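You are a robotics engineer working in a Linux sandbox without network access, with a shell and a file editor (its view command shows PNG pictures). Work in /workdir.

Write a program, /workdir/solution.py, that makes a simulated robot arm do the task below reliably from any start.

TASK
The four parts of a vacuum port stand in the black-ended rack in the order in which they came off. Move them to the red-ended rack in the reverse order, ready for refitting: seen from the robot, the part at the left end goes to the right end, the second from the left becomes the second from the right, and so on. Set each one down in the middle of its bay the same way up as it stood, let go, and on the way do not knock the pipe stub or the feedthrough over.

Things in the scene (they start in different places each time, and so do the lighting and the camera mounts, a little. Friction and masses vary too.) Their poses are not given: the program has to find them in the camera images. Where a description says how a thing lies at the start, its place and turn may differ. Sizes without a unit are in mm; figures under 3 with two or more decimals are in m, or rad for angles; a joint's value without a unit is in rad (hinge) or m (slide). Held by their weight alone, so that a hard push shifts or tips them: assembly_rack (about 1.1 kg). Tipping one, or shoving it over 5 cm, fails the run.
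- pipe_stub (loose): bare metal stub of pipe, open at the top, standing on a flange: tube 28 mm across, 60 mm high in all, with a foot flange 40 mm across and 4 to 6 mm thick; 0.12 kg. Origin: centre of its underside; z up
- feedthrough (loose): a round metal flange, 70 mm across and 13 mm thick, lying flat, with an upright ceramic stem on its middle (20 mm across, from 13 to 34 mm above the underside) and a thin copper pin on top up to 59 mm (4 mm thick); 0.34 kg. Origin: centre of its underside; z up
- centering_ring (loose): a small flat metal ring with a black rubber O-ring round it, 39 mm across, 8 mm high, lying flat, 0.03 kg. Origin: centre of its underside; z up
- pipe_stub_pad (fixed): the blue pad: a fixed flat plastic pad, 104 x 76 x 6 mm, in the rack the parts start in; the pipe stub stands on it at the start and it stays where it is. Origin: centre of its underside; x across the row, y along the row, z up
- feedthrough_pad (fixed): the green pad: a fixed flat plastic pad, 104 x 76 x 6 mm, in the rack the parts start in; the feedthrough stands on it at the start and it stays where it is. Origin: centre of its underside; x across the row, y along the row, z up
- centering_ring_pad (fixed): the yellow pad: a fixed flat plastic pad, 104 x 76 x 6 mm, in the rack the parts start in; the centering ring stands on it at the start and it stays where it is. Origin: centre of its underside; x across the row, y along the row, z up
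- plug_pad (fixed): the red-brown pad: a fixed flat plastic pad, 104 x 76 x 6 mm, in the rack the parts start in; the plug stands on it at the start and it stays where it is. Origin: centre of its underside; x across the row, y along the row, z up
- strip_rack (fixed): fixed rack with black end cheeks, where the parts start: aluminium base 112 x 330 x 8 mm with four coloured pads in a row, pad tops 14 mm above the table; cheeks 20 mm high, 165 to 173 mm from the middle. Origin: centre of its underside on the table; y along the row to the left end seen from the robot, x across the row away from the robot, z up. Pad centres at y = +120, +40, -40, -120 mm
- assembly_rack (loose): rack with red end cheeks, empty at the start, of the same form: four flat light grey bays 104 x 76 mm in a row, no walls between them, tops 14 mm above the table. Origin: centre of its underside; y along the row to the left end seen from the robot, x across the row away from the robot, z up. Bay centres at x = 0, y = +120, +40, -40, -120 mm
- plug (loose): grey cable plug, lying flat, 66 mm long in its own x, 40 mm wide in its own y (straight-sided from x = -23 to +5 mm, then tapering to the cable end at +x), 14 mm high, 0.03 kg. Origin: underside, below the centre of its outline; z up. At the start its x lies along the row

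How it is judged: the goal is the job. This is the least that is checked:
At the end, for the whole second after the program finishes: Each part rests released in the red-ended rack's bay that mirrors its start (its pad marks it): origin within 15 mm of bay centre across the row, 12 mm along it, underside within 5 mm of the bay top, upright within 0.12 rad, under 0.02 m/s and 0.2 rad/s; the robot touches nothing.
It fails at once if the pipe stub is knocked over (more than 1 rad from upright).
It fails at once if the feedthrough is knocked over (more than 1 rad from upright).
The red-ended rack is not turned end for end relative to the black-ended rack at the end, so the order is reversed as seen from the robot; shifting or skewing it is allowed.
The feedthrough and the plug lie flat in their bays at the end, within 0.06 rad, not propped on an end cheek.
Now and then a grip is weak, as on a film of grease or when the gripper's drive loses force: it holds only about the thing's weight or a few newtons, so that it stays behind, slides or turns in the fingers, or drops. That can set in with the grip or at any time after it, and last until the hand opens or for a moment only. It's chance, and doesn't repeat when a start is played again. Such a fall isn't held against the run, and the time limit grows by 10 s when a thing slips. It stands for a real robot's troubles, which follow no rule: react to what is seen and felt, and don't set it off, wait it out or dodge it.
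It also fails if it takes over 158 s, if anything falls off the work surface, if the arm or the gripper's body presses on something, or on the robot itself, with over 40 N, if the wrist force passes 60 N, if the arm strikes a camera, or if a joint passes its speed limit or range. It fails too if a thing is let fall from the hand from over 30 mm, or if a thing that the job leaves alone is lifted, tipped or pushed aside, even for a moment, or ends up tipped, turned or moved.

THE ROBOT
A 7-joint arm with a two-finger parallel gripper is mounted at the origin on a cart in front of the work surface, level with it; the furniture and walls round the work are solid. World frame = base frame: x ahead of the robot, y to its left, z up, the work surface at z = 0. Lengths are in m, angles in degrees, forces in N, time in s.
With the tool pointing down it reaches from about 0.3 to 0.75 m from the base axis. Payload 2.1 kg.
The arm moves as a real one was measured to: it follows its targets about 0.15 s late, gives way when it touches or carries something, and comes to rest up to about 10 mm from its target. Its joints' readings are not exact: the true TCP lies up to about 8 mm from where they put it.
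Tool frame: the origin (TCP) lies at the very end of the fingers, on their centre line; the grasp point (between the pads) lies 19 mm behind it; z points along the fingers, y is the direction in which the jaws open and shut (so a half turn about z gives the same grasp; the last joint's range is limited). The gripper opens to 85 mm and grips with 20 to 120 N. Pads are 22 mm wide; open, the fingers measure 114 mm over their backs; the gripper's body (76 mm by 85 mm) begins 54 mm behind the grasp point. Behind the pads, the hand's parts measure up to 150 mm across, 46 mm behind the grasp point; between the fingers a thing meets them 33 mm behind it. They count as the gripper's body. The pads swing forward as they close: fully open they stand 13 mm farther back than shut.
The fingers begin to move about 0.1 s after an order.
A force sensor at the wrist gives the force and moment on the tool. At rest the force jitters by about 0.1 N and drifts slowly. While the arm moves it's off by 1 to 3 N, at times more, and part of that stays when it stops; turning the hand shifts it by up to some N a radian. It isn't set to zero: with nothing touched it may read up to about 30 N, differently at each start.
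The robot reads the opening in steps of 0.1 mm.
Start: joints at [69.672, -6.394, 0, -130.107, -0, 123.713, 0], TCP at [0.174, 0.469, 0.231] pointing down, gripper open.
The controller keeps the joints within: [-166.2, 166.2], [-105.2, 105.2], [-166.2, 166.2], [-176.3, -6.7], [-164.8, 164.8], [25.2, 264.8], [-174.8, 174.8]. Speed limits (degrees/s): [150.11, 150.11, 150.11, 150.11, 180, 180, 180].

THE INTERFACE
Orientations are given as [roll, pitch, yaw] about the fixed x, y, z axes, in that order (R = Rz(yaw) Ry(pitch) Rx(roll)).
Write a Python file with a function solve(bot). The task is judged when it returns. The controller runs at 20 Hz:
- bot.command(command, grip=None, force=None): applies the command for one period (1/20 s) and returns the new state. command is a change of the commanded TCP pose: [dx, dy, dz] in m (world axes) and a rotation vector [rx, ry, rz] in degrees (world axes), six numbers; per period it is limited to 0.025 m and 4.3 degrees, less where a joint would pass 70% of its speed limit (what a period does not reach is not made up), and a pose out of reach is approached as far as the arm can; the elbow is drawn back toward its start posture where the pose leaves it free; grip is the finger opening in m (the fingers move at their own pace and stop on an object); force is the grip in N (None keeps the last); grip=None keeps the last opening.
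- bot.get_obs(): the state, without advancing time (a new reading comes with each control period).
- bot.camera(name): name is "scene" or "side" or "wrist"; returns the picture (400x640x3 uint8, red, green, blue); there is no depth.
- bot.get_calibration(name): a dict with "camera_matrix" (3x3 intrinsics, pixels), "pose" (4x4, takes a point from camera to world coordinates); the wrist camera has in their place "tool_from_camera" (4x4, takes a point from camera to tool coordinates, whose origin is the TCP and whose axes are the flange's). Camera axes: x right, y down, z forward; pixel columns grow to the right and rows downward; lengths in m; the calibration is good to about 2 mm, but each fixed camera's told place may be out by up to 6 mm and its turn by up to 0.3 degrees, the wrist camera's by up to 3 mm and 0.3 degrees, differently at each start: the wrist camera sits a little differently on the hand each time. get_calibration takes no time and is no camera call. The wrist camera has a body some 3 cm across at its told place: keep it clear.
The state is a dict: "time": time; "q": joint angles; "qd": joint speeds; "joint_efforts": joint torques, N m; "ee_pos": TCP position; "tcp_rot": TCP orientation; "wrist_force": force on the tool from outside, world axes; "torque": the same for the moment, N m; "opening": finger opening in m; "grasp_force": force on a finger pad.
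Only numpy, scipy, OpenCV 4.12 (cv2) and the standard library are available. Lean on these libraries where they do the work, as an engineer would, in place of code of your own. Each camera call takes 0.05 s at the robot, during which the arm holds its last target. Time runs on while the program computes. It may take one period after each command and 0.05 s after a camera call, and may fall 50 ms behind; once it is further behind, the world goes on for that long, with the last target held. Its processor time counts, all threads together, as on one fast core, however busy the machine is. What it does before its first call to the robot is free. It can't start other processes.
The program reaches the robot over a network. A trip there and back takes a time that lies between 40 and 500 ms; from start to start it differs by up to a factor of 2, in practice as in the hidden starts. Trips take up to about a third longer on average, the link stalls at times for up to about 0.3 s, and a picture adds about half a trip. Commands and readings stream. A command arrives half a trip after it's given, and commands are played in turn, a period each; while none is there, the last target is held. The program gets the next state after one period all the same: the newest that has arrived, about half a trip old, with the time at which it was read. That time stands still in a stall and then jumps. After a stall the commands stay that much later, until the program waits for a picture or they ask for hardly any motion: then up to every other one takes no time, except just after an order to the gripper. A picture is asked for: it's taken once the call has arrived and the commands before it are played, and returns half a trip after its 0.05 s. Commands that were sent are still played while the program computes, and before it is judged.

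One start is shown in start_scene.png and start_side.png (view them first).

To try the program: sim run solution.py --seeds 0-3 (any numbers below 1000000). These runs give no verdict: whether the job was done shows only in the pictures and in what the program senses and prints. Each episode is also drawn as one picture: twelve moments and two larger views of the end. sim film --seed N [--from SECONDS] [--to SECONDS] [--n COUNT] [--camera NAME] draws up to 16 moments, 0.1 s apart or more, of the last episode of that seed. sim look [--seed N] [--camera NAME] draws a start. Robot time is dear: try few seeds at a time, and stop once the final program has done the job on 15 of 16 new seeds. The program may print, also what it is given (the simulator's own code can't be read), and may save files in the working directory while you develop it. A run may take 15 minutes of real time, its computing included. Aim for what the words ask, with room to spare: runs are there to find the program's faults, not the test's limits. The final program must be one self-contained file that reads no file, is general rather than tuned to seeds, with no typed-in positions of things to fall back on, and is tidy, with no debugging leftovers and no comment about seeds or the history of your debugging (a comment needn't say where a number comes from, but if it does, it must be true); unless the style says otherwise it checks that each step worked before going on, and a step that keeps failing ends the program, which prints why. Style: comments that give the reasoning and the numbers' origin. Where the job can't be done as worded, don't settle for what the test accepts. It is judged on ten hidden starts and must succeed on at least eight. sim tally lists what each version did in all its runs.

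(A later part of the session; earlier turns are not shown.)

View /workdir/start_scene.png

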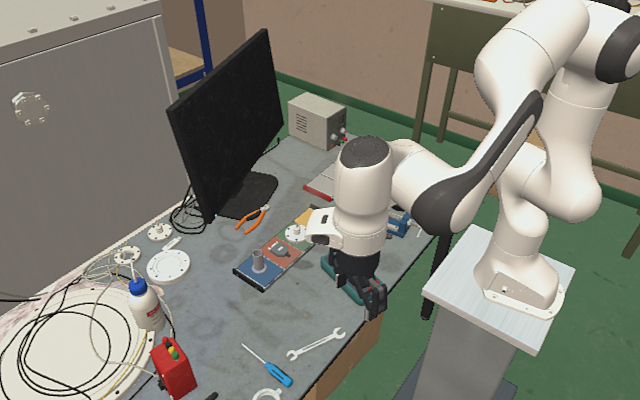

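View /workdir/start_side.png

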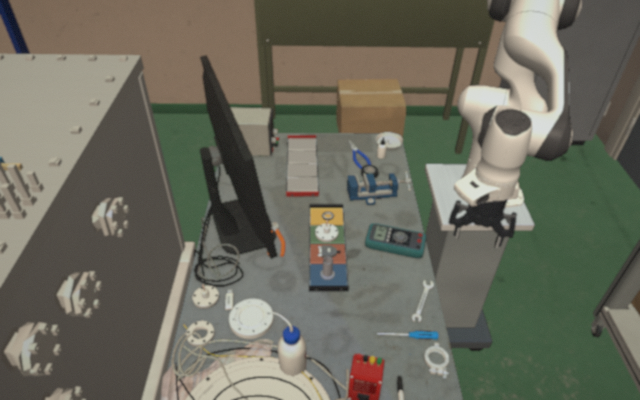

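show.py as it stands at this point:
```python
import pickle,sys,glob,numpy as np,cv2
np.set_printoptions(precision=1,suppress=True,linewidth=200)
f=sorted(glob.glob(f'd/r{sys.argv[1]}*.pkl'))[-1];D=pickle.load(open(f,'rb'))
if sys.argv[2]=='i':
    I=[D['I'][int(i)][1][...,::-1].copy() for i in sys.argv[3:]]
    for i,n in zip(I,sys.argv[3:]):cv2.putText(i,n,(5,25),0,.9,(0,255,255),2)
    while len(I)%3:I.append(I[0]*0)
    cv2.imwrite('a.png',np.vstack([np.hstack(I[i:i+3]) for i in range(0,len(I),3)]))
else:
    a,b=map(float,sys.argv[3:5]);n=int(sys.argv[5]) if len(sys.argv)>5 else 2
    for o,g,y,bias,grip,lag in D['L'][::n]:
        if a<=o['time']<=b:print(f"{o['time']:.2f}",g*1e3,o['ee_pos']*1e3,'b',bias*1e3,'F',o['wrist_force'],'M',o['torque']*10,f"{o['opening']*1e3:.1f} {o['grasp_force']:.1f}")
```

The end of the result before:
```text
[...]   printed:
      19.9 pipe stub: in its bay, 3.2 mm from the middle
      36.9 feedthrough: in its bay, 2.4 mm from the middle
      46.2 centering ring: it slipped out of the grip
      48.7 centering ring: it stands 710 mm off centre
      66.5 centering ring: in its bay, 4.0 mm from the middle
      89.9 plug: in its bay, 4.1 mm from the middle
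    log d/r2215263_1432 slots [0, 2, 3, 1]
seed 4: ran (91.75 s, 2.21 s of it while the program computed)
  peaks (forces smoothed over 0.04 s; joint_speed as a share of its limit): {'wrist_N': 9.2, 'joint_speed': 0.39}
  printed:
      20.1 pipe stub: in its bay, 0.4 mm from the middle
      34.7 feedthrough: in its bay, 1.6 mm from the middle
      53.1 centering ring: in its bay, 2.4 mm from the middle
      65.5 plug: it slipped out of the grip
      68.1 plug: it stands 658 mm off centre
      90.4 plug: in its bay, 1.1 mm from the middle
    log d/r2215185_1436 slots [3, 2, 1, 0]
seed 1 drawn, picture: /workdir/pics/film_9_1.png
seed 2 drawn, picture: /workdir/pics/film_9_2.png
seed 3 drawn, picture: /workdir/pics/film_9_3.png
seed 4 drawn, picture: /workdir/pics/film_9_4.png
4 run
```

```bash
cd /workdir; cat d/r2214523*.txt; python3 show.py 2214523 l 11 26 2; python3 show.py 2214523 i 3 4 5 6 7 8;  cat d/r2215263*.txt
```

View /workdir/a.png

```text
   0.2 [0] spot [ 594.5 -249.6   14. ] 6.0 0.73
   0.2 [0] spot [556. 352.  14.] 0.0 0.68
   8.2 [2] mount [ 0.7 -1.2  1.3]
   8.2 [2] spot [566.1 353.5  14. ] -3.0 0.61
   8.2 [2] rack [566.2 351.7  18.9] -2.2 d [ 0.1 -1.8  4.9]
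   8.2 [2] spot [ 598.5 -249.2   14. ] 6.0 0.69
   8.2 [2] rack [ 599.8 -249.5   16. ] 6.9 d [ 1.3 -0.3  2. ]
  10.1 [3] rack [ 601.3 -248.2   18.9] 7.2 d [1.5 1.2 2.9]
  10.1 [3] match pipe stub 0.79 reach 0.02 at [ 586.7 -130.5   18.9] d [ 1.4 -0.2  0. ] 0.0
  12.7 [3] creep False z-target 0.3 xy err [ 2.2 -1. ] rot [-179.8    0.2   97.3] lag 0.27
  13.2 [3] fingers 26.9 [ 588.3 -131.3   35.9] gf 49
  13.4 [4] match pipe stub 0.72 reach 0.008 at [ 587.8 -129.    18.9] d [-0.4  1.3  0. ] 0.0
  14.4 [5] match pipe stub 0.73 reach 0.008 at [ 584.7 -128.3   38.1] d [ 0.3 -0.2  0. ] 0.0
  15.2 [5] >> pipe stub: the hand met something on its way
  15.7 [5] fingers 26.9 [578.9 -36.9  62.2] gf 50
  24.8 [5] creep True z-target 26.9 xy err [-0. -0.] rot [-180.    -0.    87.8] lag 0.20
  25.5 [5] fingers 58.0 [566.2 259.   42. ] gf 0
  27.0 [6] rack [563.5 354.1  15.4] -2.3 d [-2.7  2.4 -3.5]
  27.0 [6] match pipe stub 0.12 reach 0.02 at [563.4 263.1  15.4] d [ 1.4 16.8  0. ] 0.0
  27.0 [6] >> pipe stub: it is not to be seen under the hand
  29.1 [7] rack [566.1 354.5  17.6] -2.2 d [2.6 0.4 2.2]
  29.1 [7] match pipe stub 0.16 reach 0.02 at [543.5 263.7  17.6] d [-18.5  17.4   0. ] 0.0
  33.6 [8] match pipe stub 0.26 reach 0.12 at [589.2 278.6  17.6] d [27.1 32.3  0. ] 0.0
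  38.3 [9] match pipe stub 0.27 reach 0.12 at [588.9 278.7  17.6] d [26.1 14.2  0. ] 0.0
  43.5 [10] match pipe stub 0.23 reach 0.12 at [536.5 450.3  17.6] d [-33.    5.9   0. ] 0.0
  51.0 [11] match pipe stub 0.36 reach 0.12 at [ 708.4 -218.2   18.9] d [118.4 -59.3   0. ] 0.0
  56.5 [12] match pipe stub 0.32 reach 0.12 at [ 708.3 -280.6   18.9] d [95.8 57.   0. ] 0.0
  57.0 [12] fingers 58.0 [ 613.5 -273.2  159.1] gf 0
  57.5 [12] >> Stopped: the pipe stub is not to be found upright on or near the racks
11.00 [ 586.7 -130.5   80.2] [ 583.7 -130.7  102.1] b [ 6.  -4.7 -1.2] F [ 1.6 -6.8 -2.5] M [-1.2  0.  -0.5] 58.0 0.0
11.10 [ 586.7 -130.5   70.3] [ 583.3 -130.9   95.2] b [ 6.6 -4.6 -1.2] F [ 1.3 -6.4 -2.4] M [-1.3 -0.1 -0.5] 58.0 0.0
11.20 [ 586.7 -130.5   60.8] [ 583.3 -131.1   86.1] b [ 7.3 -4.5 -1.2] F [ 1.4 -6.1 -2.5] M [-1.3 -0.1 -0.4] 58.0 0.0
11.28 [ 586.7 -130.5   52.8] [ 583.6 -131.3   77.4] b [ 8.  -4.4 -1.2] F [ 1.6 -5.8 -2.8] M [-1.3 -0.  -0.4] 58.0 0.0
11.39 [ 586.7 -130.5   47. ] [ 584.2 -131.5   66. ] b [ 8.6 -4.2 -1.2] F [ 1.8 -6.6 -3.8] M [-1.2 -0.2 -0.4] 58.0 0.0
11.48 [ 586.7 -130.5   44. ] [ 585.  -131.6   57.3] b [ 9.1 -4.  -1.2] F [ 1.6 -6.3 -3.7] M [-1.2 -0.2 -0.4] 58.0 0.0
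11.57 [ 586.7 -130.5   43.6] [ 585.8 -131.7   50.9] b [ 9.4 -3.8 -1.2] F [ 1.4 -6.5 -3.6] M [-1.3 -0.2 -0.4] 58.0 0.0
11.69 [ 586.7 -130.5   43.6] [ 587.2 -131.9   44.6] b [ 9.5 -3.5 -1.2] F [ 1.3 -6.4 -3.9] M [-1.3 -0.2 -0.4] 58.0 0.0
11.79 [ 586.7 -130.5   43.6] [ 588.2 -132.    42.9] b [ 9.4 -3.3 -1.2] F [ 1.7 -6.2 -3.5] M [-1.3 -0.2 -0.4] 58.0 0.0
11.88 [ 586.7 -130.5   41.8] [ 589.1 -132.    43.3] b [ 9.1 -3.  -1.1] F [ 1.5 -6.3 -3. ] M [-1.3 -0.1 -0.5] 58.0 0.0
11.97 [ 586.7 -130.5   40. ] [ 589.6 -132.    43.7] b [ 8.5 -2.7 -1.1] F [ 1.7 -6.6 -3. ] M [-1.2 -0.2 -0.4] 58.0 0.0
12.08 [ 586.7 -130.5   38.2] [ 589.6 -131.9   43.6] b [ 8.  -2.4 -1.1] F [ 1.7 -6.4 -3.2] M [-1.3 -0.1 -0.5] 58.0 0.0
12.19 [ 586.7 -130.5   36.6] [ 589.4 -131.8   42.8] b [ 7.4 -2.1 -1.1] F [ 1.4 -6.2 -2.8] M [-1.3 -0.1 -0.4] 58.0 0.0
12.28 [ 586.7 -130.5   36.6] [ 589.2 -131.7   41.2] b [ 6.9 -1.8 -1.1] F [ 1.6 -6.4 -3.1] M [-1.3 -0.1 -0.4] 58.0 0.0
12.38 [ 586.7 -130.5   36.6] [ 589.  -131.6   39.2] b [ 6.4 -1.6 -1.1] F [ 1.6 -6.6 -3.2] M [-1.3 -0.1 -0.3] 58.0 0.0
12.49 [ 586.7 -130.5   36.6] [ 588.9 -131.6   37.2] b [ 5.9 -1.4 -1.2] F [ 1.5 -6.3 -3. ] M [-1.3  0.  -0.5] 58.0 0.0
12.59 [ 586.7 -130.5   36.6] [ 588.9 -131.6   36.9] b [ 5.5 -1.2 -1.3] F [ 1.7 -6.1 -2.9] M [-1.3 -0.1 -0.4] 58.0 0.0
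12.68 [ 586.7 -130.5   36.6] [ 588.9 -131.5   36.8] b [ 5.1 -1.  -1.4] F [ 1.6 -6.3 -2.8] M [-1.2 -0.2 -0.4] 58.0 0.0
12.78 [ 586.7 -130.5   36.6] [ 588.8 -131.5   36.6] b [ 5.1 -1.  -1.4] F [ 1.5 -6.3 -2.8] M [-1.3 -0.2 -0.4] 58.0 0.0
12.89 [ 586.7 -130.5   36.6] [ 588.5 -131.4   36.2] b [ 5.1 -1.  -1.4] F [ 1.8 -6.3 -3.2] M [-1.3 -0.2 -0.5] 53.3 0.0
12.99 [ 586.7 -130.5   36.6] [ 588.2 -131.3   35.8] b [ 5.1 -1.  -1.4] F [ 1.7 -6.4 -3.1] M [-1.3 -0.1 -0.4] 38.6 0.0
13.09 [ 586.7 -130.5   36.6] [ 588.3 -131.3   35.9] b [ 5.1 -1.  -1.4] F [ 1.8 -6.1 -2.7] M [-1.2 -0.3 -0.4] 26.9 49.1
13.18 [ 586.7 -130.5   36.6] [ 588.3 -131.3   35.9] b [ 5.1 -1.  -1.4] F [ 0.8 -6.2 -1.3] M [-0.7  1.9 -0.3] 26.9 49.1
13.49 [ 586.7 -130.5   36.6] [ 588.4 -131.3   35.9] b [ 2.  -0.3  0.4] F [ 0.8 -6.2 -1.2] M [-0.7  2.1 -0.3] 26.9 49.1
13.59 [ 586.7 -130.5   36.6] [ 588.4 -131.3   35.9] b [-4.2  1.1  3.9] F [ 0.9 -6.2 -1.1] M [-0.6  1.9 -0.4] 26.9 49.1
13.70 [ 586.7 -130.5   41.4] [ 588.4 -131.3   35.9] b [-4.3  1.2  4. ] F [ 0.7 -6.2 -1.2] M [-0.9  2.  -0.4] 26.9 49.1
13.79 [ 586.7 -130.5   51. ] [ 588.4 -131.3   36. ] b [-4.7  1.3  4. ] F [ 2.  -6.4 -3. ] M [-1.4 -1.2 -0.4] 26.9 49.1
13.89 [ 586.7 -130.5   55.9] [ 588.1 -131.3   36.3] b [-5.   1.5  4. ] F [ 1.7 -6.6 -5.1] M [-1.4 -0.1 -0.5] 26.9 49.2
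13.99 [ 586.7 -130.5   55.9] [ 587.9 -131.2   40.1] b [-5.2  1.6  4. ] F [ 1.9 -6.3 -5.4] M [-1.4 -0.  -0.4] 26.9 49.2
14.08 [ 586.7 -130.5   55.9] [ 588.3 -131.2   47.7] b [-5.5  1.8  4. ] F [ 2.2 -6.4 -4.4] M [-1.4 -0.3 -0.5] 26.9 49.2
14.20 [ 586.7 -130.5   55.9] [ 588.4 -131.    55.9] b [-5.8  1.9  4. ] F [ 2.  -6.4 -3. ] M [-1.3 -0.4 -0.5] 26.9 49.2
14.50 [ 586.7 -129.9   55.9] [ 584.3 -130.2   54.6] b [-6.1  2.   3.9] F [ 1.4 -6.1 -4.9] M [-1.4 -0.1 -0.4] 26.9 49.2
14.59 [ 586.4 -125.    55.9] [ 584.3 -130.2   54.6] b [-5.6  1.9  4.1] F [ 1.8 -6.3 -4.5] M [-1.5 -0.2 -0.4] 26.9 49.2
14.70 [ 585.7 -115.4   55.9] [ 584.4 -129.8   54.6] b [-5.2  2.   4.4] F [ 1.9 -6.7 -4.6] M [-1.8 -0.3 -0.4] 26.9 49.2
14.79 [ 584.7 -101.2   55.9] [ 584.7 -127.6   54.4] b [-4.7  2.   4.7] F [ 2.  -7.4 -4.3] M [-2.2 -0.2 -0.4] 26.9 49.2
14.89 [583.4 -82.9  55.9] [ 584.9 -120.5   53.7] b [-4.4  2.   5. ] F [ 2.1 -7.8 -4.2] M [-2.4 -0.4 -0.3] 26.9 49.2
14.99 [581.9 -61.1  55.9] [ 584.8 -107.8   53.1] b [-4.2  2.   5.4] F [ 1.6 -7.7 -4. ] M [-2.7 -0.5 -0.5] 26.9 49.2
15.09 [580.2 -36.2  55.9] [584.1 -89.3  53.1] b [-4.1  2.   6. ] F [ 1.7 -7.8 -4. ] M [-2.5 -0.5 -0.4] 26.9 49.2
15.19 [578.3  -9.   55.9] [582.7 -67.4  54. ] b [-4.2  2.   6.5] F [ -0.1 -22.7   3.5] M [-54.6   2.4   2.2] 26.9 50.6
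15.30 [582.7 -67.4  54. ] [584.5 -53.4  59.6] b [-4.2  2.   6.7] F [  4.1 -20.2  -1.4] M [-42.6  -8.    0.6] 26.9 50.2
15.38 [582.7 -67.4  54. ] [584.2 -40.1  63.1] b [-4.2  2.   6.7] F [  4.7 -17.4   0.2] M [-33.2  -6.5   0.5] 26.9 50.6
15.49 [582.7 -67.4  54. ] [582.4 -32.7  64.7] b [-4.2  2.   6.7] F [  3.5 -11.4  -1.7] M [-17.5  -5.1   0. ] 26.9 49.9
15.53 [582.7 -67.4  54. ] [580.8 -34.4  63.8] b [-4.2  2.   6.7] F [ 2.8 -9.9 -3.2] M [-11.9  -3.3  -0.1] 26.9 49.7
15.69 [582.7 -67.4  54. ] [578.9 -36.9  62.2] b [-4.2  2.   6.7] F [ 3.5 -8.5 -0.6] M [-7.2 -4.6 -0.3] 26.9 49.8
15.79 [582.7 -67.4  54. ] [578.9 -36.9  62.2] b [-4.2  2.   5.8] F [ 3.5 -8.7 -0.8] M [-7.3 -4.5 -0.3] 26.9 49.8
15.89 [582.7 -67.4  54. ] [579.  -36.9  62.2] b [-4.1  2.   3.9] F [ 3.3 -8.9 -0.9] M [-7.3 -4.5 -0.4] 26.9 49.8
15.98 [582.7 -67.4  58.3] [578.9 -36.9  62.2] b [-3.7  1.5  3.4] F [ 3.3 -8.9 -0.7] M [-7.4 -4.5 -0.2] 26.9 49.8
16.09 [582.7 -67.4  69.5] [578.9 -36.9  62.2] b [-2.9  0.5  3.4] F [ 3.3 -8.9 -0.8] M [-7.6 -4.5 -0.3] 26.9 49.8
16.18 [582.7 -67.4  83.4] [579.  -36.9  62.2] b [-2.2 -0.5  3.4] F [ 2.9 -8.6 -1.3] M [-7.1 -3.9 -0.3] 26.9 49.7
16.28 [582.7 -67.4  94.6] [580.  -37.   63.2] b [-1.5 -1.5  3.4] F [ 1.8 -7.4 -5.5] M [-4.4 -0.9 -0.4] 26.9 49.5
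16.39 [582.7 -67.4  98.9] [583.1 -37.3  69.9] b [-1.1 -2.5  3.4] F [ 2.1 -6.7 -5.7] M [-2.4 -0.6 -0.5] 26.9 49.5
16.49 [582.7 -66.7  98.9] [585.4 -37.5  83. ] b [-1.3 -3.6  3.4] F [ 1.5 -6.8 -5. ] M [-1.5 -0.3 -0.5] 26.9 49.5
16.59 [582.5 -64.5  98.9] [585.8 -37.5  96.3] b [-1.9 -4.6  3.7] F [ 1.2 -6.1 -3.4] M [-1.4 -0.  -0.5] 26.9 49.5
16.69 [582.3 -60.8  98.9] [584.7 -37.4 102.6] b [-2.5 -5.6  4.7] F [ 1.8 -6.6 -3.1] M [-1.3  0.  -0.5] 26.9 49.5
16.80 [581.9 -55.8  98.9] [583.2 -37.2 102. ] b [-3.2 -6.1  5.2] F [ 2.  -6.4 -4.6] M [-1.2 -0.4 -0.5] 26.9 49.5
16.89 [581.5 -49.4  98.9] [581.5 -36.9 100.7] b [-3.6 -6.1  4.6] F [ 1.7 -6.7 -4.6] M [-1.6  0.1 -0.5] 26.9 49.5
16.97 [580.9 -41.6  98.9] [581.1 -35.7 100.2] b [-3.8 -6.1  4.3] F [ 1.5 -7.3 -4. ] M [-1.9 -0.  -0.5] 26.9 49.5
17.08 [580.3 -32.7  98.9] [580.9 -30.2  99.8] b [-3.9 -6.2  4.1] F [ 1.5 -7.2 -4.8] M [-1.8 -0.2 -0.5] 26.9 49.5
17.19 [579.6 -22.6  98.9] [580.2 -21.3  99. ] b [-4.1 -6.2  3.9] F [ 1.6 -6.2 -5.2] M [-1.5 -0.2 -0.6] 26.9 49.5
17.30 [578.8 -11.5  98.9] [579.4 -10.9  98.1] b [-4.2 -6.2  4. ] F [ 1.9 -6.9 -4.7] M [-1.3 -0.2 -0.4] 26.9 49.5
17.38 [577.9   0.5  98.9] [578.8  -2.4  97.6] b [-4.4 -6.2  4.2] F [ 1.3 -7.  -5.5] M [-1.3 -0.3 -0.5] 26.9 49.5
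17.49 [577.   13.3  98.9] [577.8   9.3  97.2] b [-4.5 -6.2  4.5] F [ 1.9 -7.  -4.7] M [-1.6 -0.3 -0.4] 26.9 49.5
17.59 [576.1  26.8  98.9] [576.7  21.3  97.2] b [-4.6 -6.2  4.8] F [ 1.4 -6.3 -4.8] M [-1.4 -0.1 -0.5] 26.9 49.5
17.69 [575.1  40.8  98.9] [575.4  34.2  97.8] b [-4.6 -6.2  5.1] F [ 1.8 -5.4 -4.4] M [-0.8 -0.2 -0.4] 26.9 49.5
17.79 [574.   55.2  98.9] [574.1  45.6  98.3] b [-4.6 -6.2  5.3] F [ 1.8 -6.7 -4.7] M [-1.5 -0.2 -0.5] 26.9 49.5
17.89 [573.   69.9  98.9] [572.9  57.   98.8] b [-4.4 -6.2  5.4] F [ 2.3 -6.5 -4. ] M [-1.8 -0.3 -0.6] 26.9 49.5
17.98 [571.9  84.7  98.9] [571.7  68.7  99.2] b [-4.2 -6.2  5.4] F [ 1.7 -6.9 -4.3] M [-1.7 -0.3 -0.5] 26.9 49.5
18.09 [570.9  99.5  98.9] [569.2  87.2  99.4] b [-3.9 -6.1  5.4] F [ 2.5 -7.  -4.4] M [-1.3 -0.4 -0.6] 26.9 49.5
18.18 [569.9 114.   98.9] [566.8 101.8  99.5] b [-3.3 -6.1  5.3] F [ 1.9 -6.2 -4.1] M [-1.2 -0.3 -0.6] 26.9 49.5
18.29 [568.9 128.3  98.9] [563.8 118.1  99.6] b [-2.4 -6.   5.2] F [ 1.7 -6.3 -4.9] M [-1.2 -0.2 -0.6] 26.9 49.5
18.38 [567.9 142.1  98.9] [561.7 131.5 100.3] b [-1.  -5.9  4.9] F [ 1.8 -6.8 -4.5] M [-1.3 -0.  -0.6] 26.9 49.5
18.49 [566.9 155.2  98.9] [560.1 147.1 102.1] b [ 0.4 -5.8  4.5] F [ 0.9 -6.3 -4. ] M [-1.4 -0.2 -0.5] 26.9 49.5
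18.60 [566.1 167.7  98.9] [558.8 162.  104.3] b [ 1.7 -5.6  3.5] F [ 1.1 -6.6 -4.4] M [-1.2 -0.  -0.6] 26.9 49.5
18.68 [565.2 179.2  98.9] [558.2 173.2 105.8] b [ 3.1 -5.5  2.1] F [ 1.5 -7.3 -3.9] M [-1.3  0.2 -0.6] 26.9 49.5
18.79 [564.5 189.8  98.9] [558.1 187.2 106.2] b [ 4.5 -5.4  0.7] F [ 0.9 -6.  -3.6] M [-1.1  0.2 -0.6] 26.9 49.5
18.90 [563.8 199.3  98.9] [558.6 200.4 104.8] b [ 5.9 -5.2 -0.6] F [ 1.4 -7.  -3.8] M [-1.1  0.2 -0.6] 26.9 49.5
19.00 [563.2 207.7  98.9] [559.7 212.  102.7] b [ 7.2 -5.1 -2. ] F [ 1.1 -6.3 -4.9] M [-1.   0.3 -0.5] 26.9 49.5
19.10 [562.7 214.8  98.9] [561.2 222.8 100.6] b [ 7.9 -5.1 -2.9] F [ 1.4 -6.4 -4.8] M [-0.9  0.3 -0.5] 26.9 49.5
19.19 [562.3 220.5  98.9] [562.7 231.8  99. ] b [ 8.  -5.1 -3.3] F [ 1.2 -6.9 -4.6] M [-1.   0.3 -0.6] 26.9 49.5
19.29 [562.  224.9  98.9] [563.7 240.2  97.5] b [ 7.6 -5.1 -3.2] F [ 1.8 -6.5 -5. ] M [-1.   0.2 -0.5] 26.9 49.5
19.38 [561.8 227.8  98.9] [564.2 246.6  96.5] b [ 6.7 -5.2 -2.7] F [ 1.9 -6.6 -4.5] M [-0.9  0.1 -0.6] 26.9 49.5
19.49 [561.7 229.3  98.9] [564.3 252.7  95.9] b [ 5.7 -5.2 -2. ] F [ 1.5 -6.6 -4.5] M [-0.9  0.  -0.6] 26.9 49.5
19.59 [561.7 229.5  98.9] [563.9 256.9  96. ] b [ 4.5 -5.3 -1.1] F [ 1.5 -6.7 -4.6] M [-1.  -0.  -0.6] 26.9 49.5
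19.70 [561.7 229.5  98.9] [563.1 259.8  96.6] b [ 3.4 -5.4 -0.3] F [ 1.2 -6.8 -4.3] M [-0.7  0.  -0.6] 26.9 49.5
19.79 [561.7 229.5  98.9] [562.4 260.7  97.1] b [ 3.1 -6.8  0.3] F [ 1.7 -6.7 -4.5] M [-0.8 -0.1 -0.5] 26.9 49.5
19.89 [561.7 229.5  98.9] [562.  260.6  97.3] b [ 2.9 -8.2  0.7] F [ 1.6 -6.5 -4.6] M [-0.9 -0.1 -0.5] 26.9 49.5
19.99 [561.7 229.5  98.9] [561.8 259.9  97.2] b [ 2.8 -9.5  1.2] F [ 1.4 -6.6 -4.5] M [-0.9  0.1 -0.6] 26.9 49.5
20.10 [561.7 229.5  98.9] [562.1 258.7  97.1] b [  2.8 -10.9   1.7] F [ 1.3 -6.4 -4.8] M [-0.9 -0.1 -0.6] 26.9 49.5
20.18 [561.7 229.5  98.9] [562.6 257.5  97. ] b [  2.7 -12.3   2.2] F [ 1.5 -6.4 -4.3] M [-1.  -0.2 -0.5] 26.9 49.5
20.28 [561.7 229.5  98.9] [563.2 256.1  97. ] b [  2.4 -13.7   2.7] F [ 1.3 -6.4 -4.5] M [-1.   0.  -0.7] 26.9 49.5
20.40 [561.7 229.5  98.9] [563.9 254.6  96.9] b [  1.9 -15.    3.3] F [ 1.3 -6.5 -4.7] M [-1.  -0.1 -0.6] 26.9 49.5
20.49 [561.7 229.5  98.9] [564.4 253.4  96.9] b [  1.3 -15.    3.8] F [ 1.6 -6.5 -4.7] M [-1.  -0.1 -0.5] 26.9 49.5
20.59 [561.7 229.5  98.9] [564.9 252.3  96.9] b [  0.5 -15.    4.4] F [ 1.4 -6.8 -4.4] M [-0.8 -0.2 -0.5] 26.9 49.5
20.69 [561.7 229.5  98.9] [565.3 251.3  96.9] b [ -0.4 -15.    5. ] F [ 1.5 -6.8 -4.4] M [-1.  -0.1 -0.6] 26.9 49.5
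20.80 [561.7 229.5  98.9] [565.5 251.2  97.1] b [ -1.4 -15.    5.5] F [ 1.4 -6.8 -4.5] M [-0.9 -0.1 -0.5] 26.9 49.5
20.89 [561.7 229.5  98.9] [565.5 251.5  97.7] b [ -2.5 -15.    6. ] F [ 1.3 -6.9 -4.6] M [-0.8 -0.1 -0.6] 26.9 49.5
20.99 [561.7 229.5  98.9] [565.  251.6  98.4] b [ -3.5 -15.    6.3] F [ 1.6 -6.4 -4.6] M [-0.7 -0.1 -0.7] 26.9 49.5
21.09 [561.7 229.5  98.9] [564.1 251.2  99. ] b [ -4.4 -15.    6.4] F [ 1.6 -6.7 -4.6] M [-0.9 -0.1 -0.7] 26.9 49.5
21.19 [561.7 229.5  98.9] [562.8 250.6  99.5] b [ -4.9 -15.    6.3] F [ 1.6 -6.5 -4.8] M [-0.9 -0.1 -0.6] 26.9 49.5
21.29 [561.7 229.5  98.9] [561.7 250.   99.9] b [ -0.5 -13.1   3.8] F [ 1.7 -6.3 -4.5] M [-0.9 -0.  -0.7] 26.9 49.5
21.39 [561.7 229.5  98.9] [560.5 249.5 100.2] b [ 8.9 -9.3 -0.9] F [ 1.4 -6.5 -4.4] M [-0.8 -0.1 -0.6] 26.9 49.5
21.48 [561.7 229.5  94.4] [559.8 248.9 100.2] b [  9.1 -10.   -1.1] F [ 1.3 -6.5 -4.5] M [-0.9  0.3 -0.7] 26.9 49.5
21.59 [561.7 229.5  85.3] [560.1 248.5 100.2] b [  9.6 -11.3  -1.1] F [ 1.2 -6.6 -4.6] M [-1.   0.3 -0.6] 26.9 49.5
21.68 [561.7 229.5  80.8] [561.7 248.7 100. ] b [  9.9 -12.7  -1.1] F [ 1.6 -6.4 -3.9] M [-0.7 -0.2 -0.6] 26.9 49.5
21.79 [561.7 229.5  80.8] [562.8 248.4  95.9] b [  9.8 -14.1  -1.1] F [ 1.6 -6.1 -3.3] M [-0.7 -0.1 -0.6] 26.9 49.5
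21.90 [561.7 229.5  80.8] [563.5 247.1  86.6] b [  9.5 -15.   -1.1] F [ 0.6 -7.1 -4.4] M [-0.9 -0.1 -0.5] 26.9 49.5
21.99 [561.7 229.5  79. ] [564.2 245.8  79.6] b [  9.2 -15.   -1.1] F [ 1.3 -6.8 -5.2] M [-1.  -0.  -0.5] 26.9 49.5
22.10 [561.7 229.5  77.2] [565.2 244.8  77.3] b [  8.4 -15.   -0.6] F [ 1.5 -6.6 -4.7] M [-1.3  0.4 -0.6] 26.9 49.5
22.18 [561.7 229.5  75.4] [565.7 244.7  77.5] b [  7.4 -15.   -0.6] F [ 1.5 -6.6 -4.4] M [-1.2  0.1 -0.5] 26.9 49.5
22.30 [561.7 229.5  73.6] [565.6 244.9  77.4] b [  6.3 -15.   -0.6] F [ 1.7 -6.5 -4.2] M [-1.  -0.1 -0.6] 26.9 49.5
22.39 [561.7 229.5  71.8] [565.  245.   76.9] b [  5.3 -15.   -0.6] F [ 1.7 -6.5 -4.2] M [-1.  -0.2 -0.6] 26.9 49.5
22.48 [561.7 229.5  70. ] [563.9 244.7  75.6] b [  4.5 -15.   -0.6] F [ 1.6 -6.8 -4.1] M [-1.  -0.1 -0.6] 26.9 49.5
22.59 [561.7 229.5  68.2] [562.4 244.3  73.7] b [  3.9 -15.   -0.6] F [ 1.9 -6.2 -4. ] M [-1.1 -0.1 -0.5] 26.9 49.5
22.68 [561.7 229.5  66.4] [561.2 244.1  72.2] b [  3.8 -15.   -0.6] F [ 1.7 -6.8 -4.1] M [-1.1  0.  -0.6] 26.9 49.5
22.78 [561.7 229.5  64.6] [560.1 244.1  70.7] b [  4.1 -15.   -0.6] F [ 1.6 -6.5 -4.2] M [-1.1 -0.  -0.5] 26.9 49.5
22.88 [561.7 229.5  62.8] [559.4 244.2  69.4] b [  4.6 -15.   -0.6] F [ 1.6 -6.5 -4.1] M [-1.  -0.1 -0.5] 26.9 49.5
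22.98 [561.7 229.5  61. ] [559.  244.3  67.7] b [  5.2 -15.   -0.6] F [ 1.7 -6.5 -3.9] M [-1.1  0.  -0.7] 26.9 49.5
23.09 [561.7 229.5  59.2] [559.1 244.4  65.7] b [  6.  -15.   -0.6] F [ 1.4 -6.1 -4.6] M [-0.9  0.  -0.6] 26.9 49.5
23.19 [561.7 229.5  57.4] [559.2 244.4  63.8] b [  6.7 -15.   -0.6] F [ 1.8 -6.6 -4.4] M [-1.  -0.1 -0.6] 26.9 49.5
23.29 [561.7 229.5  55.6] [559.5 244.2  61.9] b [  7.3 -15.   -0.6] F [ 1.6 -6.6 -4. ] M [-1.1 -0.1 -0.6] 26.9 49.5
23.40 [561.7 229.5  53.8] [559.8 244.   59.9] b [  7.9 -15.   -0.6] F [ 1.4 -6.7 -4.3] M [-1.1  0.  -0.5] 26.9 49.5
23.49 [561.7 229.5  52. ] [560.  243.8  58.3] b [  8.4 -15.   -0.6] F [ 1.6 -6.9 -4.5] M [-1.  -0.  -0.6] 26.9 49.5
23.58 [561.7 229.5  50.2] [560.1 243.7  56.7] b [  8.9 -15.   -0.6] F [ 1.1 -6.5 -4.2] M [-1.  -0.  -0.5] 26.9 49.5
23.70 [561.7 229.5  48.4] [560.3 243.6  54.6] b [  9.3 -15.   -0.6] F [ 1.5 -6.4 -4.5] M [-1.1 -0.  -0.7] 26.9 49.5
23.79 [561.7 229.5  46.6] [560.4 243.5  53. ] b [  9.7 -15.   -0.6] F [ 1.6 -6.8 -4.2] M [-1.1 -0.1 -0.6] 26.9 49.5
23.89 [561.7 229.5  44.8] [560.8 243.5  51.3] b [ 10.  -15.   -0.6] F [ 1.6 -6.6 -4.3] M [-1.1 -0.1 -0.5] 26.9 49.5
23.98 [561.7 229.5  43. ] [561.2 243.5  49.7] b [ 10.3 -15.   -0.6] F [ 1.7 -6.2 -4.2] M [-1.1 -0.  -0.5] 26.9 49.5
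24.09 [561.7 229.5  41.2] [561.6 243.6  47.8] b [ 10.4 -15.   -0.6] F [ 1.4 -6.5 -4.3] M [-1.1 -0.  -0.6] 26.9 49.5
24.19 [561.7 229.5  39.4] [561.9 243.6  45.9] b [ 10.4 -15.   -0.6] F [ 1.4 -6.7 -3.9] M [-1.  -0.1 -0.5] 26.9 49.5
24.29 [561.7 229.5  37.6] [562.1 243.7  44.2] b [ 10.3 -15.   -0.6] F [ 1.8 -6.6 -4.1] M [-1.  -0.1 -0.5] 26.9 49.5
24.39 [561.7 229.5  35.8] [562.2 243.7  42.3] b [ 10.2 -15.   -0.6] F [ 1.3 -6.7 -4.4] M [-0.9 -0.2 -0.5] 26.9 49.5
24.50 [561.7 229.5  34. ] [562.3 243.8  40.4] b [ 10.  -15.   -0.6] F [ 1.9 -6.6 -4.4] M [-1.1 -0.2 -0.6] 26.9 49.5
24.58 [561.7 229.5  32.2] [562.2 243.9  38.9] b [  9.8 -15.   -0.6] F [ 1.5 -6.5 -4.4] M [-1.  -0.  -0.6] 26.9 49.5
24.68 [561.7 229.5  30.4] [562.3 244.   37.9] b [  9.7 -15.   -0.6] F [ 0.6 -6.9 -1.4] M [-3.   3.2 -0.6] 26.9 49.7
24.78 [562.3 244.   37.9] [562.3 244.   37.9] b [  8.  -15.7   0.8] F [ 0.6 -6.8 -0.8] M [-2.6  3.3 -0.6] 26.9 49.7
24.88 [562.3 244.   37.9] [562.2 244.   37.7] b [  7.2 -16.1   1.5] F [ 0.6 -7.   0.8] M [-2.8  3.2 -0.7] 26.9 49.8
24.98 [562.3 244.   37.9] [562.8 246.9  38.5] b [  7.2 -16.1   1.5] F [ 1.9 -8.6 -5.3] M [-2.7  0.1 -0.6] 26.9 49.7
25.10 [562.3 244.   37.9] [564.3 258.   41.2] b [  7.2 -16.1   1.5] F [ 2.  -6.  -2.7] M [-0.6  0.2 -0.6] 28.3 0.0
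25.19 [562.3 244.   37.9] [564.5 262.3  42.2] b [  7.2 -16.1   1.5] F [ 1.6 -5.9 -2.9] M [-0.4  0.3 -0.6] 41.4 0.0
25.29 [562.3 244.   37.9] [565.3 261.5  42.3] b [  7.2 -16.1   1.5] F [ 1.6 -6.4 -2.8] M [-1.2  0.1 -0.5] 56.3 0.0
25.39 [562.3 244.   37.9] [566.  259.5  42.1] b [  7.2 -16.1   1.5] F [ 1.3 -6.7 -3.2] M [-1.4  0.1 -0.5] 58.0 0.0
25.48 [562.3 244.   37.9] [566.2 259.   42. ] b [  7.2 -16.1   1.5] F [ 1.5 -6.6 -3.2] M [-1.3  0.2 -0.5] 58.0 0.0
25.58 [566.2 259.   42. ] [566.1 259.   41.9] b [  4.7 -17.2   3.1] F [ 1.5 -6.4 -3.2] M [-1.2  0.2 -0.7] 58.0 0.0
25.70 [566.2 259.   42.8] [566.1 259.   41.9] b [  3.4 -17.8   3.9] F [ 1.5 -6.5 -3.2] M [-1.1  0.2 -0.6] 58.0 0.0
25.79 [566.2 259.   49. ] [567.4 262.7  43.7] b [  3.4 -15.    3.9] F [ 1.2 -7.7 -4.4] M [-2.2  0.1 -0.7] 58.0 0.0
25.89 [566.2 259.   60.3] [567.8 271.2  48.1] b [  3.  -15.    3.9] F [ 2.1 -5.4 -3.2] M [-0.5  0.1 -0.5] 58.0 0.0
25.98 [566.2 259.   74.4] [567.1 275.7  51. ] b [  2.6 -15.    3.9] F [ 1.  -6.  -3.2] M [-0.8  0.4 -0.6] 58.0 0.0
   0.2 [0] spot [ 584. -152.   14.] 0.0 0.54
   0.2 [0] spot [492.9 316.6  14. ] -6.0 0.63
   7.6 [2] mount [2.1 1.1 2. ]
   7.6 [2] spot [501.7 323.7  14. ] -6.0 0.70
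   7.6 [2] rack [502.  323.2  18.8] -6.6 d [ 0.3 -0.5  4.8]
   7.6 [2] spot [ 590. -146.   14.] 0.0 0.66
   7.6 [2] rack [ 590.7 -145.8   17.1] 0.7 d [0.7 0.2 3.1]
   9.2 [3] rack [ 590.6 -142.1   19.1] 0.7 d [-0.1  3.6  1.9]
   9.2 [3] match pipe stub 0.77 reach 0.02 at [588.1 -20.2  19.1] d [-1.1  5.6  0. ] 0.0
  11.8 [3] creep False z-target 1.5 xy err [-0.  -0.2] rot [180.    0.4  90.7] lag 0.28
  12.4 [3] fingers 26.9 [589.1 -20.6  38.3] gf 49
  12.6 [4] match pipe stub 0.79 reach 0.008 at [588.9 -19.   19.1] d [-0.2  1.2  0. ] 0.0
  13.6 [5] match pipe stub 0.79 reach 0.008 at [587.2 -18.9  39. ] d [ 0.2 -0.1  0. ] 0.0
  16.1 [6] rack [501.6 323.6  18.8] -6.4 d [-0.4  0.4  0. ]
  16.1 [6] match pipe stub 0.73 reach 0.008 at [486.4 201.6  41.6] d [-0.2 -0.4  0. ] 0.0
  17.9 [6] creep True z-target 24.7 xy err [-0. -0.] rot [179.8   0.4  83.5] lag 0.25
  18.5 [6] fingers 58.0 [489.  201.2  37.7] gf 0
  19.9 [7] rack [500.8 324.1  16.5] -6.4 d [-0.8  0.5 -2.3]
  19.9 [7] match pipe stub 0.74 reach 0.02 at [488.6 201.9  16.5] d [-0.1 -1.7  0. ] 0.0
  19.9 [7] >> pipe stub: in its bay, 3.2 mm from the middle
  23.6 [8] rack [ 590.2 -143.7   16.8] 0.9 d [-0.5 -1.6 -2.3]
  23.6 [8] match feedthrough 0.93 reach 0.02 at [ 589.1 -186.2   16.8] d [-2.1 -0.5  0. ] -0.7
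  26.2 [8] creep False z-target 0.6 xy err [-0.8  0.2] rot [180.    0.   90.9] lag 0.24
  26.8 [8] fingers 17.7 [ 589.8 -186.4   34.3] gf 59
  27.0 [9] match feedthrough 0.65 reach 0.008 at [ 589.8 -184.8   16.8] d [-0.   1.4  0. ] -0.5
  28.4 [10] match feedthrough 0.64 reach 0.008 at [ 585.8 -183.5   87. ] d [-0.1  0.1  0. ] -0.7
  32.3 [11] rack [500.2 325.   19.1] -6.5 d [-0.6  1.   2.6]
  32.3 [11] match feedthrough 0.60 reach 0.008 at [509.7 363.8  87.7] d [ 0.3 -0.4  0. ] 51.8
  34.8 [11] creep True z-target 23.0 xy err [-0.  -0.1] rot [180.   -0.1  83.7] lag 0.22
  35.4 [11] fingers 50.0 [504.6 363.4  34.4] gf 0
  36.9 [12] rack [499.6 324.7  18.7] -6.5 d [-0.7 -0.3 -0.4]
  36.9 [12] match feedthrough 0.90 reach 0.02 at [505.7 362.7  18.7] d [ 0.6 -2.3  0. ] 52.0
  36.9 [12] >> feedthrough: in its bay, 2.4 mm from the middle
  41.9 [13] rack [ 591.  -142.6   16.7] 0.6 d [ 0.8  1.1 -0.1]
  41.9 [13] match centering ring 0.96 reach 0.02 at [ 588.6 -261.7   16.7] d [-3.6  4.1  0. ] 0.0
  44.8 [13] creep False z-target 1.1 xy err [ 0.3 -0.2] rot [-180.     0.    90.6] lag 0.29
  45.4 [13] fingers 36.4 [ 590.5 -261.9   18.6] gf 31
  45.6 [14] match centering ring 0.94 reach 0.008 at [ 590.2 -260.6   16.7] d [0. 1. 0.] 0.0
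  46.2 [14] >> centering ring: it slipped out of the grip
  46.8 [14] fingers 0.0 [ 585.4 -260.    72.6] gf 0
  47.6 [14] fingers 61.0 [ 585.  -259.6   72.1] gf 0
  48.7 [15] rack [ 589.7 -143.    15.4] 0.8 d [-1.3 -0.4 -1.3]
  48.7 [15] match centering ring 0.96 reach 0.02 at [ 587.5 -262.1   15.4] d [ 2.  -3.7  0. ] 0.0
  48.7 [15] >> centering ring: it stands 710 mm off centre
  50.3 [16] rack [ 592.1 -143.8   15.8] 0.9 d [ 2.4 -0.8  0.5]
  50.3 [16] match centering ring 0.96 reach 0.02 at [ 589.9 -263.    15.8] d [ 2.4 -0.9  0. ] 0.0
  53.2 [16] creep False z-target 1.1 xy err [-0.4 -0. ] rot [180.    0.2  90.8] lag 0.29
  53.8 [16] fingers 36.4 [ 591.9 -263.5   18.6] gf 30
  54.0 [17] match centering ring 0.94 reach 0.008 at [ 592.1 -260.1   15.8] d [0.1 2.9 0. ] 0.0
  55.5 [18] match centering ring 0.92 reach 0.008 at [ 587.8 -258.4   92.2] d [ 0.  -0.1  0. ] 0.0
  61.2 [19] rack [498.8 325.   19.4] -6.5 d [-0.7  0.2  0.7]
  61.2 [19] match centering ring 0.91 reach 0.008 at [509.6 440.8  93.3] d [-0.  -0.4  0. ] 0.0
  64.1 [19] creep True z-target 21.8 xy err [-0. -0.] rot [180.    0.   83.5] lag 0.25
  64.8 [19] fingers 61.0 [511.  440.1  19.1] gf 0
  66.5 [20] rack [498.9 325.4  19.5] -6.6 d [0.  0.5 0. ]
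  66.5 [20] match centering ring 0.96 reach 0.02 at [512.4 440.6  19.5] d [ 0.9 -2.7  0. ] 0.0
  66.5 [20] >> centering ring: in its bay, 4.0 mm from the middle
  71.2 [21] rack [ 590.4 -143.2   18. ] 0.7 d [-1.8  0.6  2.1]
  71.5 [21] match plug 0.79 reach 0.02 at [ 592.6 -105.2   18. ] d [2.4 0.5 0. ] 183.8
  74.2 [22] rack [ 591.8 -143.3   19.1] 0.8 d [ 1.5 -0.1  1.1]
  74.4 [22] match plug 0.84 reach 0.02 at [ 593.3 -105.    19.1] d [0.7 0.2 0. ] 183.2
  77.5 [22] creep False z-target 1.3 xy err [0.  1.5] rot [-179.5   -0.3    3.5] lag 0.34
  78.1 [22] fingers 38.7 [ 600.6 -104.3   22. ] gf 41
  78.5 [23] match plug 0.84 reach 0.008 at [ 593.8 -104.8   19.1] d [ 0.5 -0.1  0. ] 183.6
  80.2 [24] match plug 0.84 reach 0.008 at [ 590.2 -104.6   92.3] d [ 0.2 -0.   0. ] 183.8
  83.7 [25] rack [500.6 325.1  18.2] -6.5 d [ 1.7 -0.3 -1.2]
  83.9 [25] match plug 0.82 reach 0.008 at [497.5 286.   89.6] d [-0.3  0.1  0. ] 264.0
  87.0 [25] creep True z-target 21.3 xy err [0.9 0.2] rot [179.7  -0.2  83.4] lag 0.27
  87.8 [25] fingers 62.0 [499.7 294.4  17.6] gf 0
  89.6 [26] rack [500.5 324.8  18.1] -6.5 d [-0.  -0.3 -0.1]
  89.9 [26] match plug 0.87 reach 0.02 at [499.9 286.4  18.1] d [ 1.7 -0.2  0. ] 263.5
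  89.9 [26] >> plug: in its bay, 4.1 mm from the middle
```

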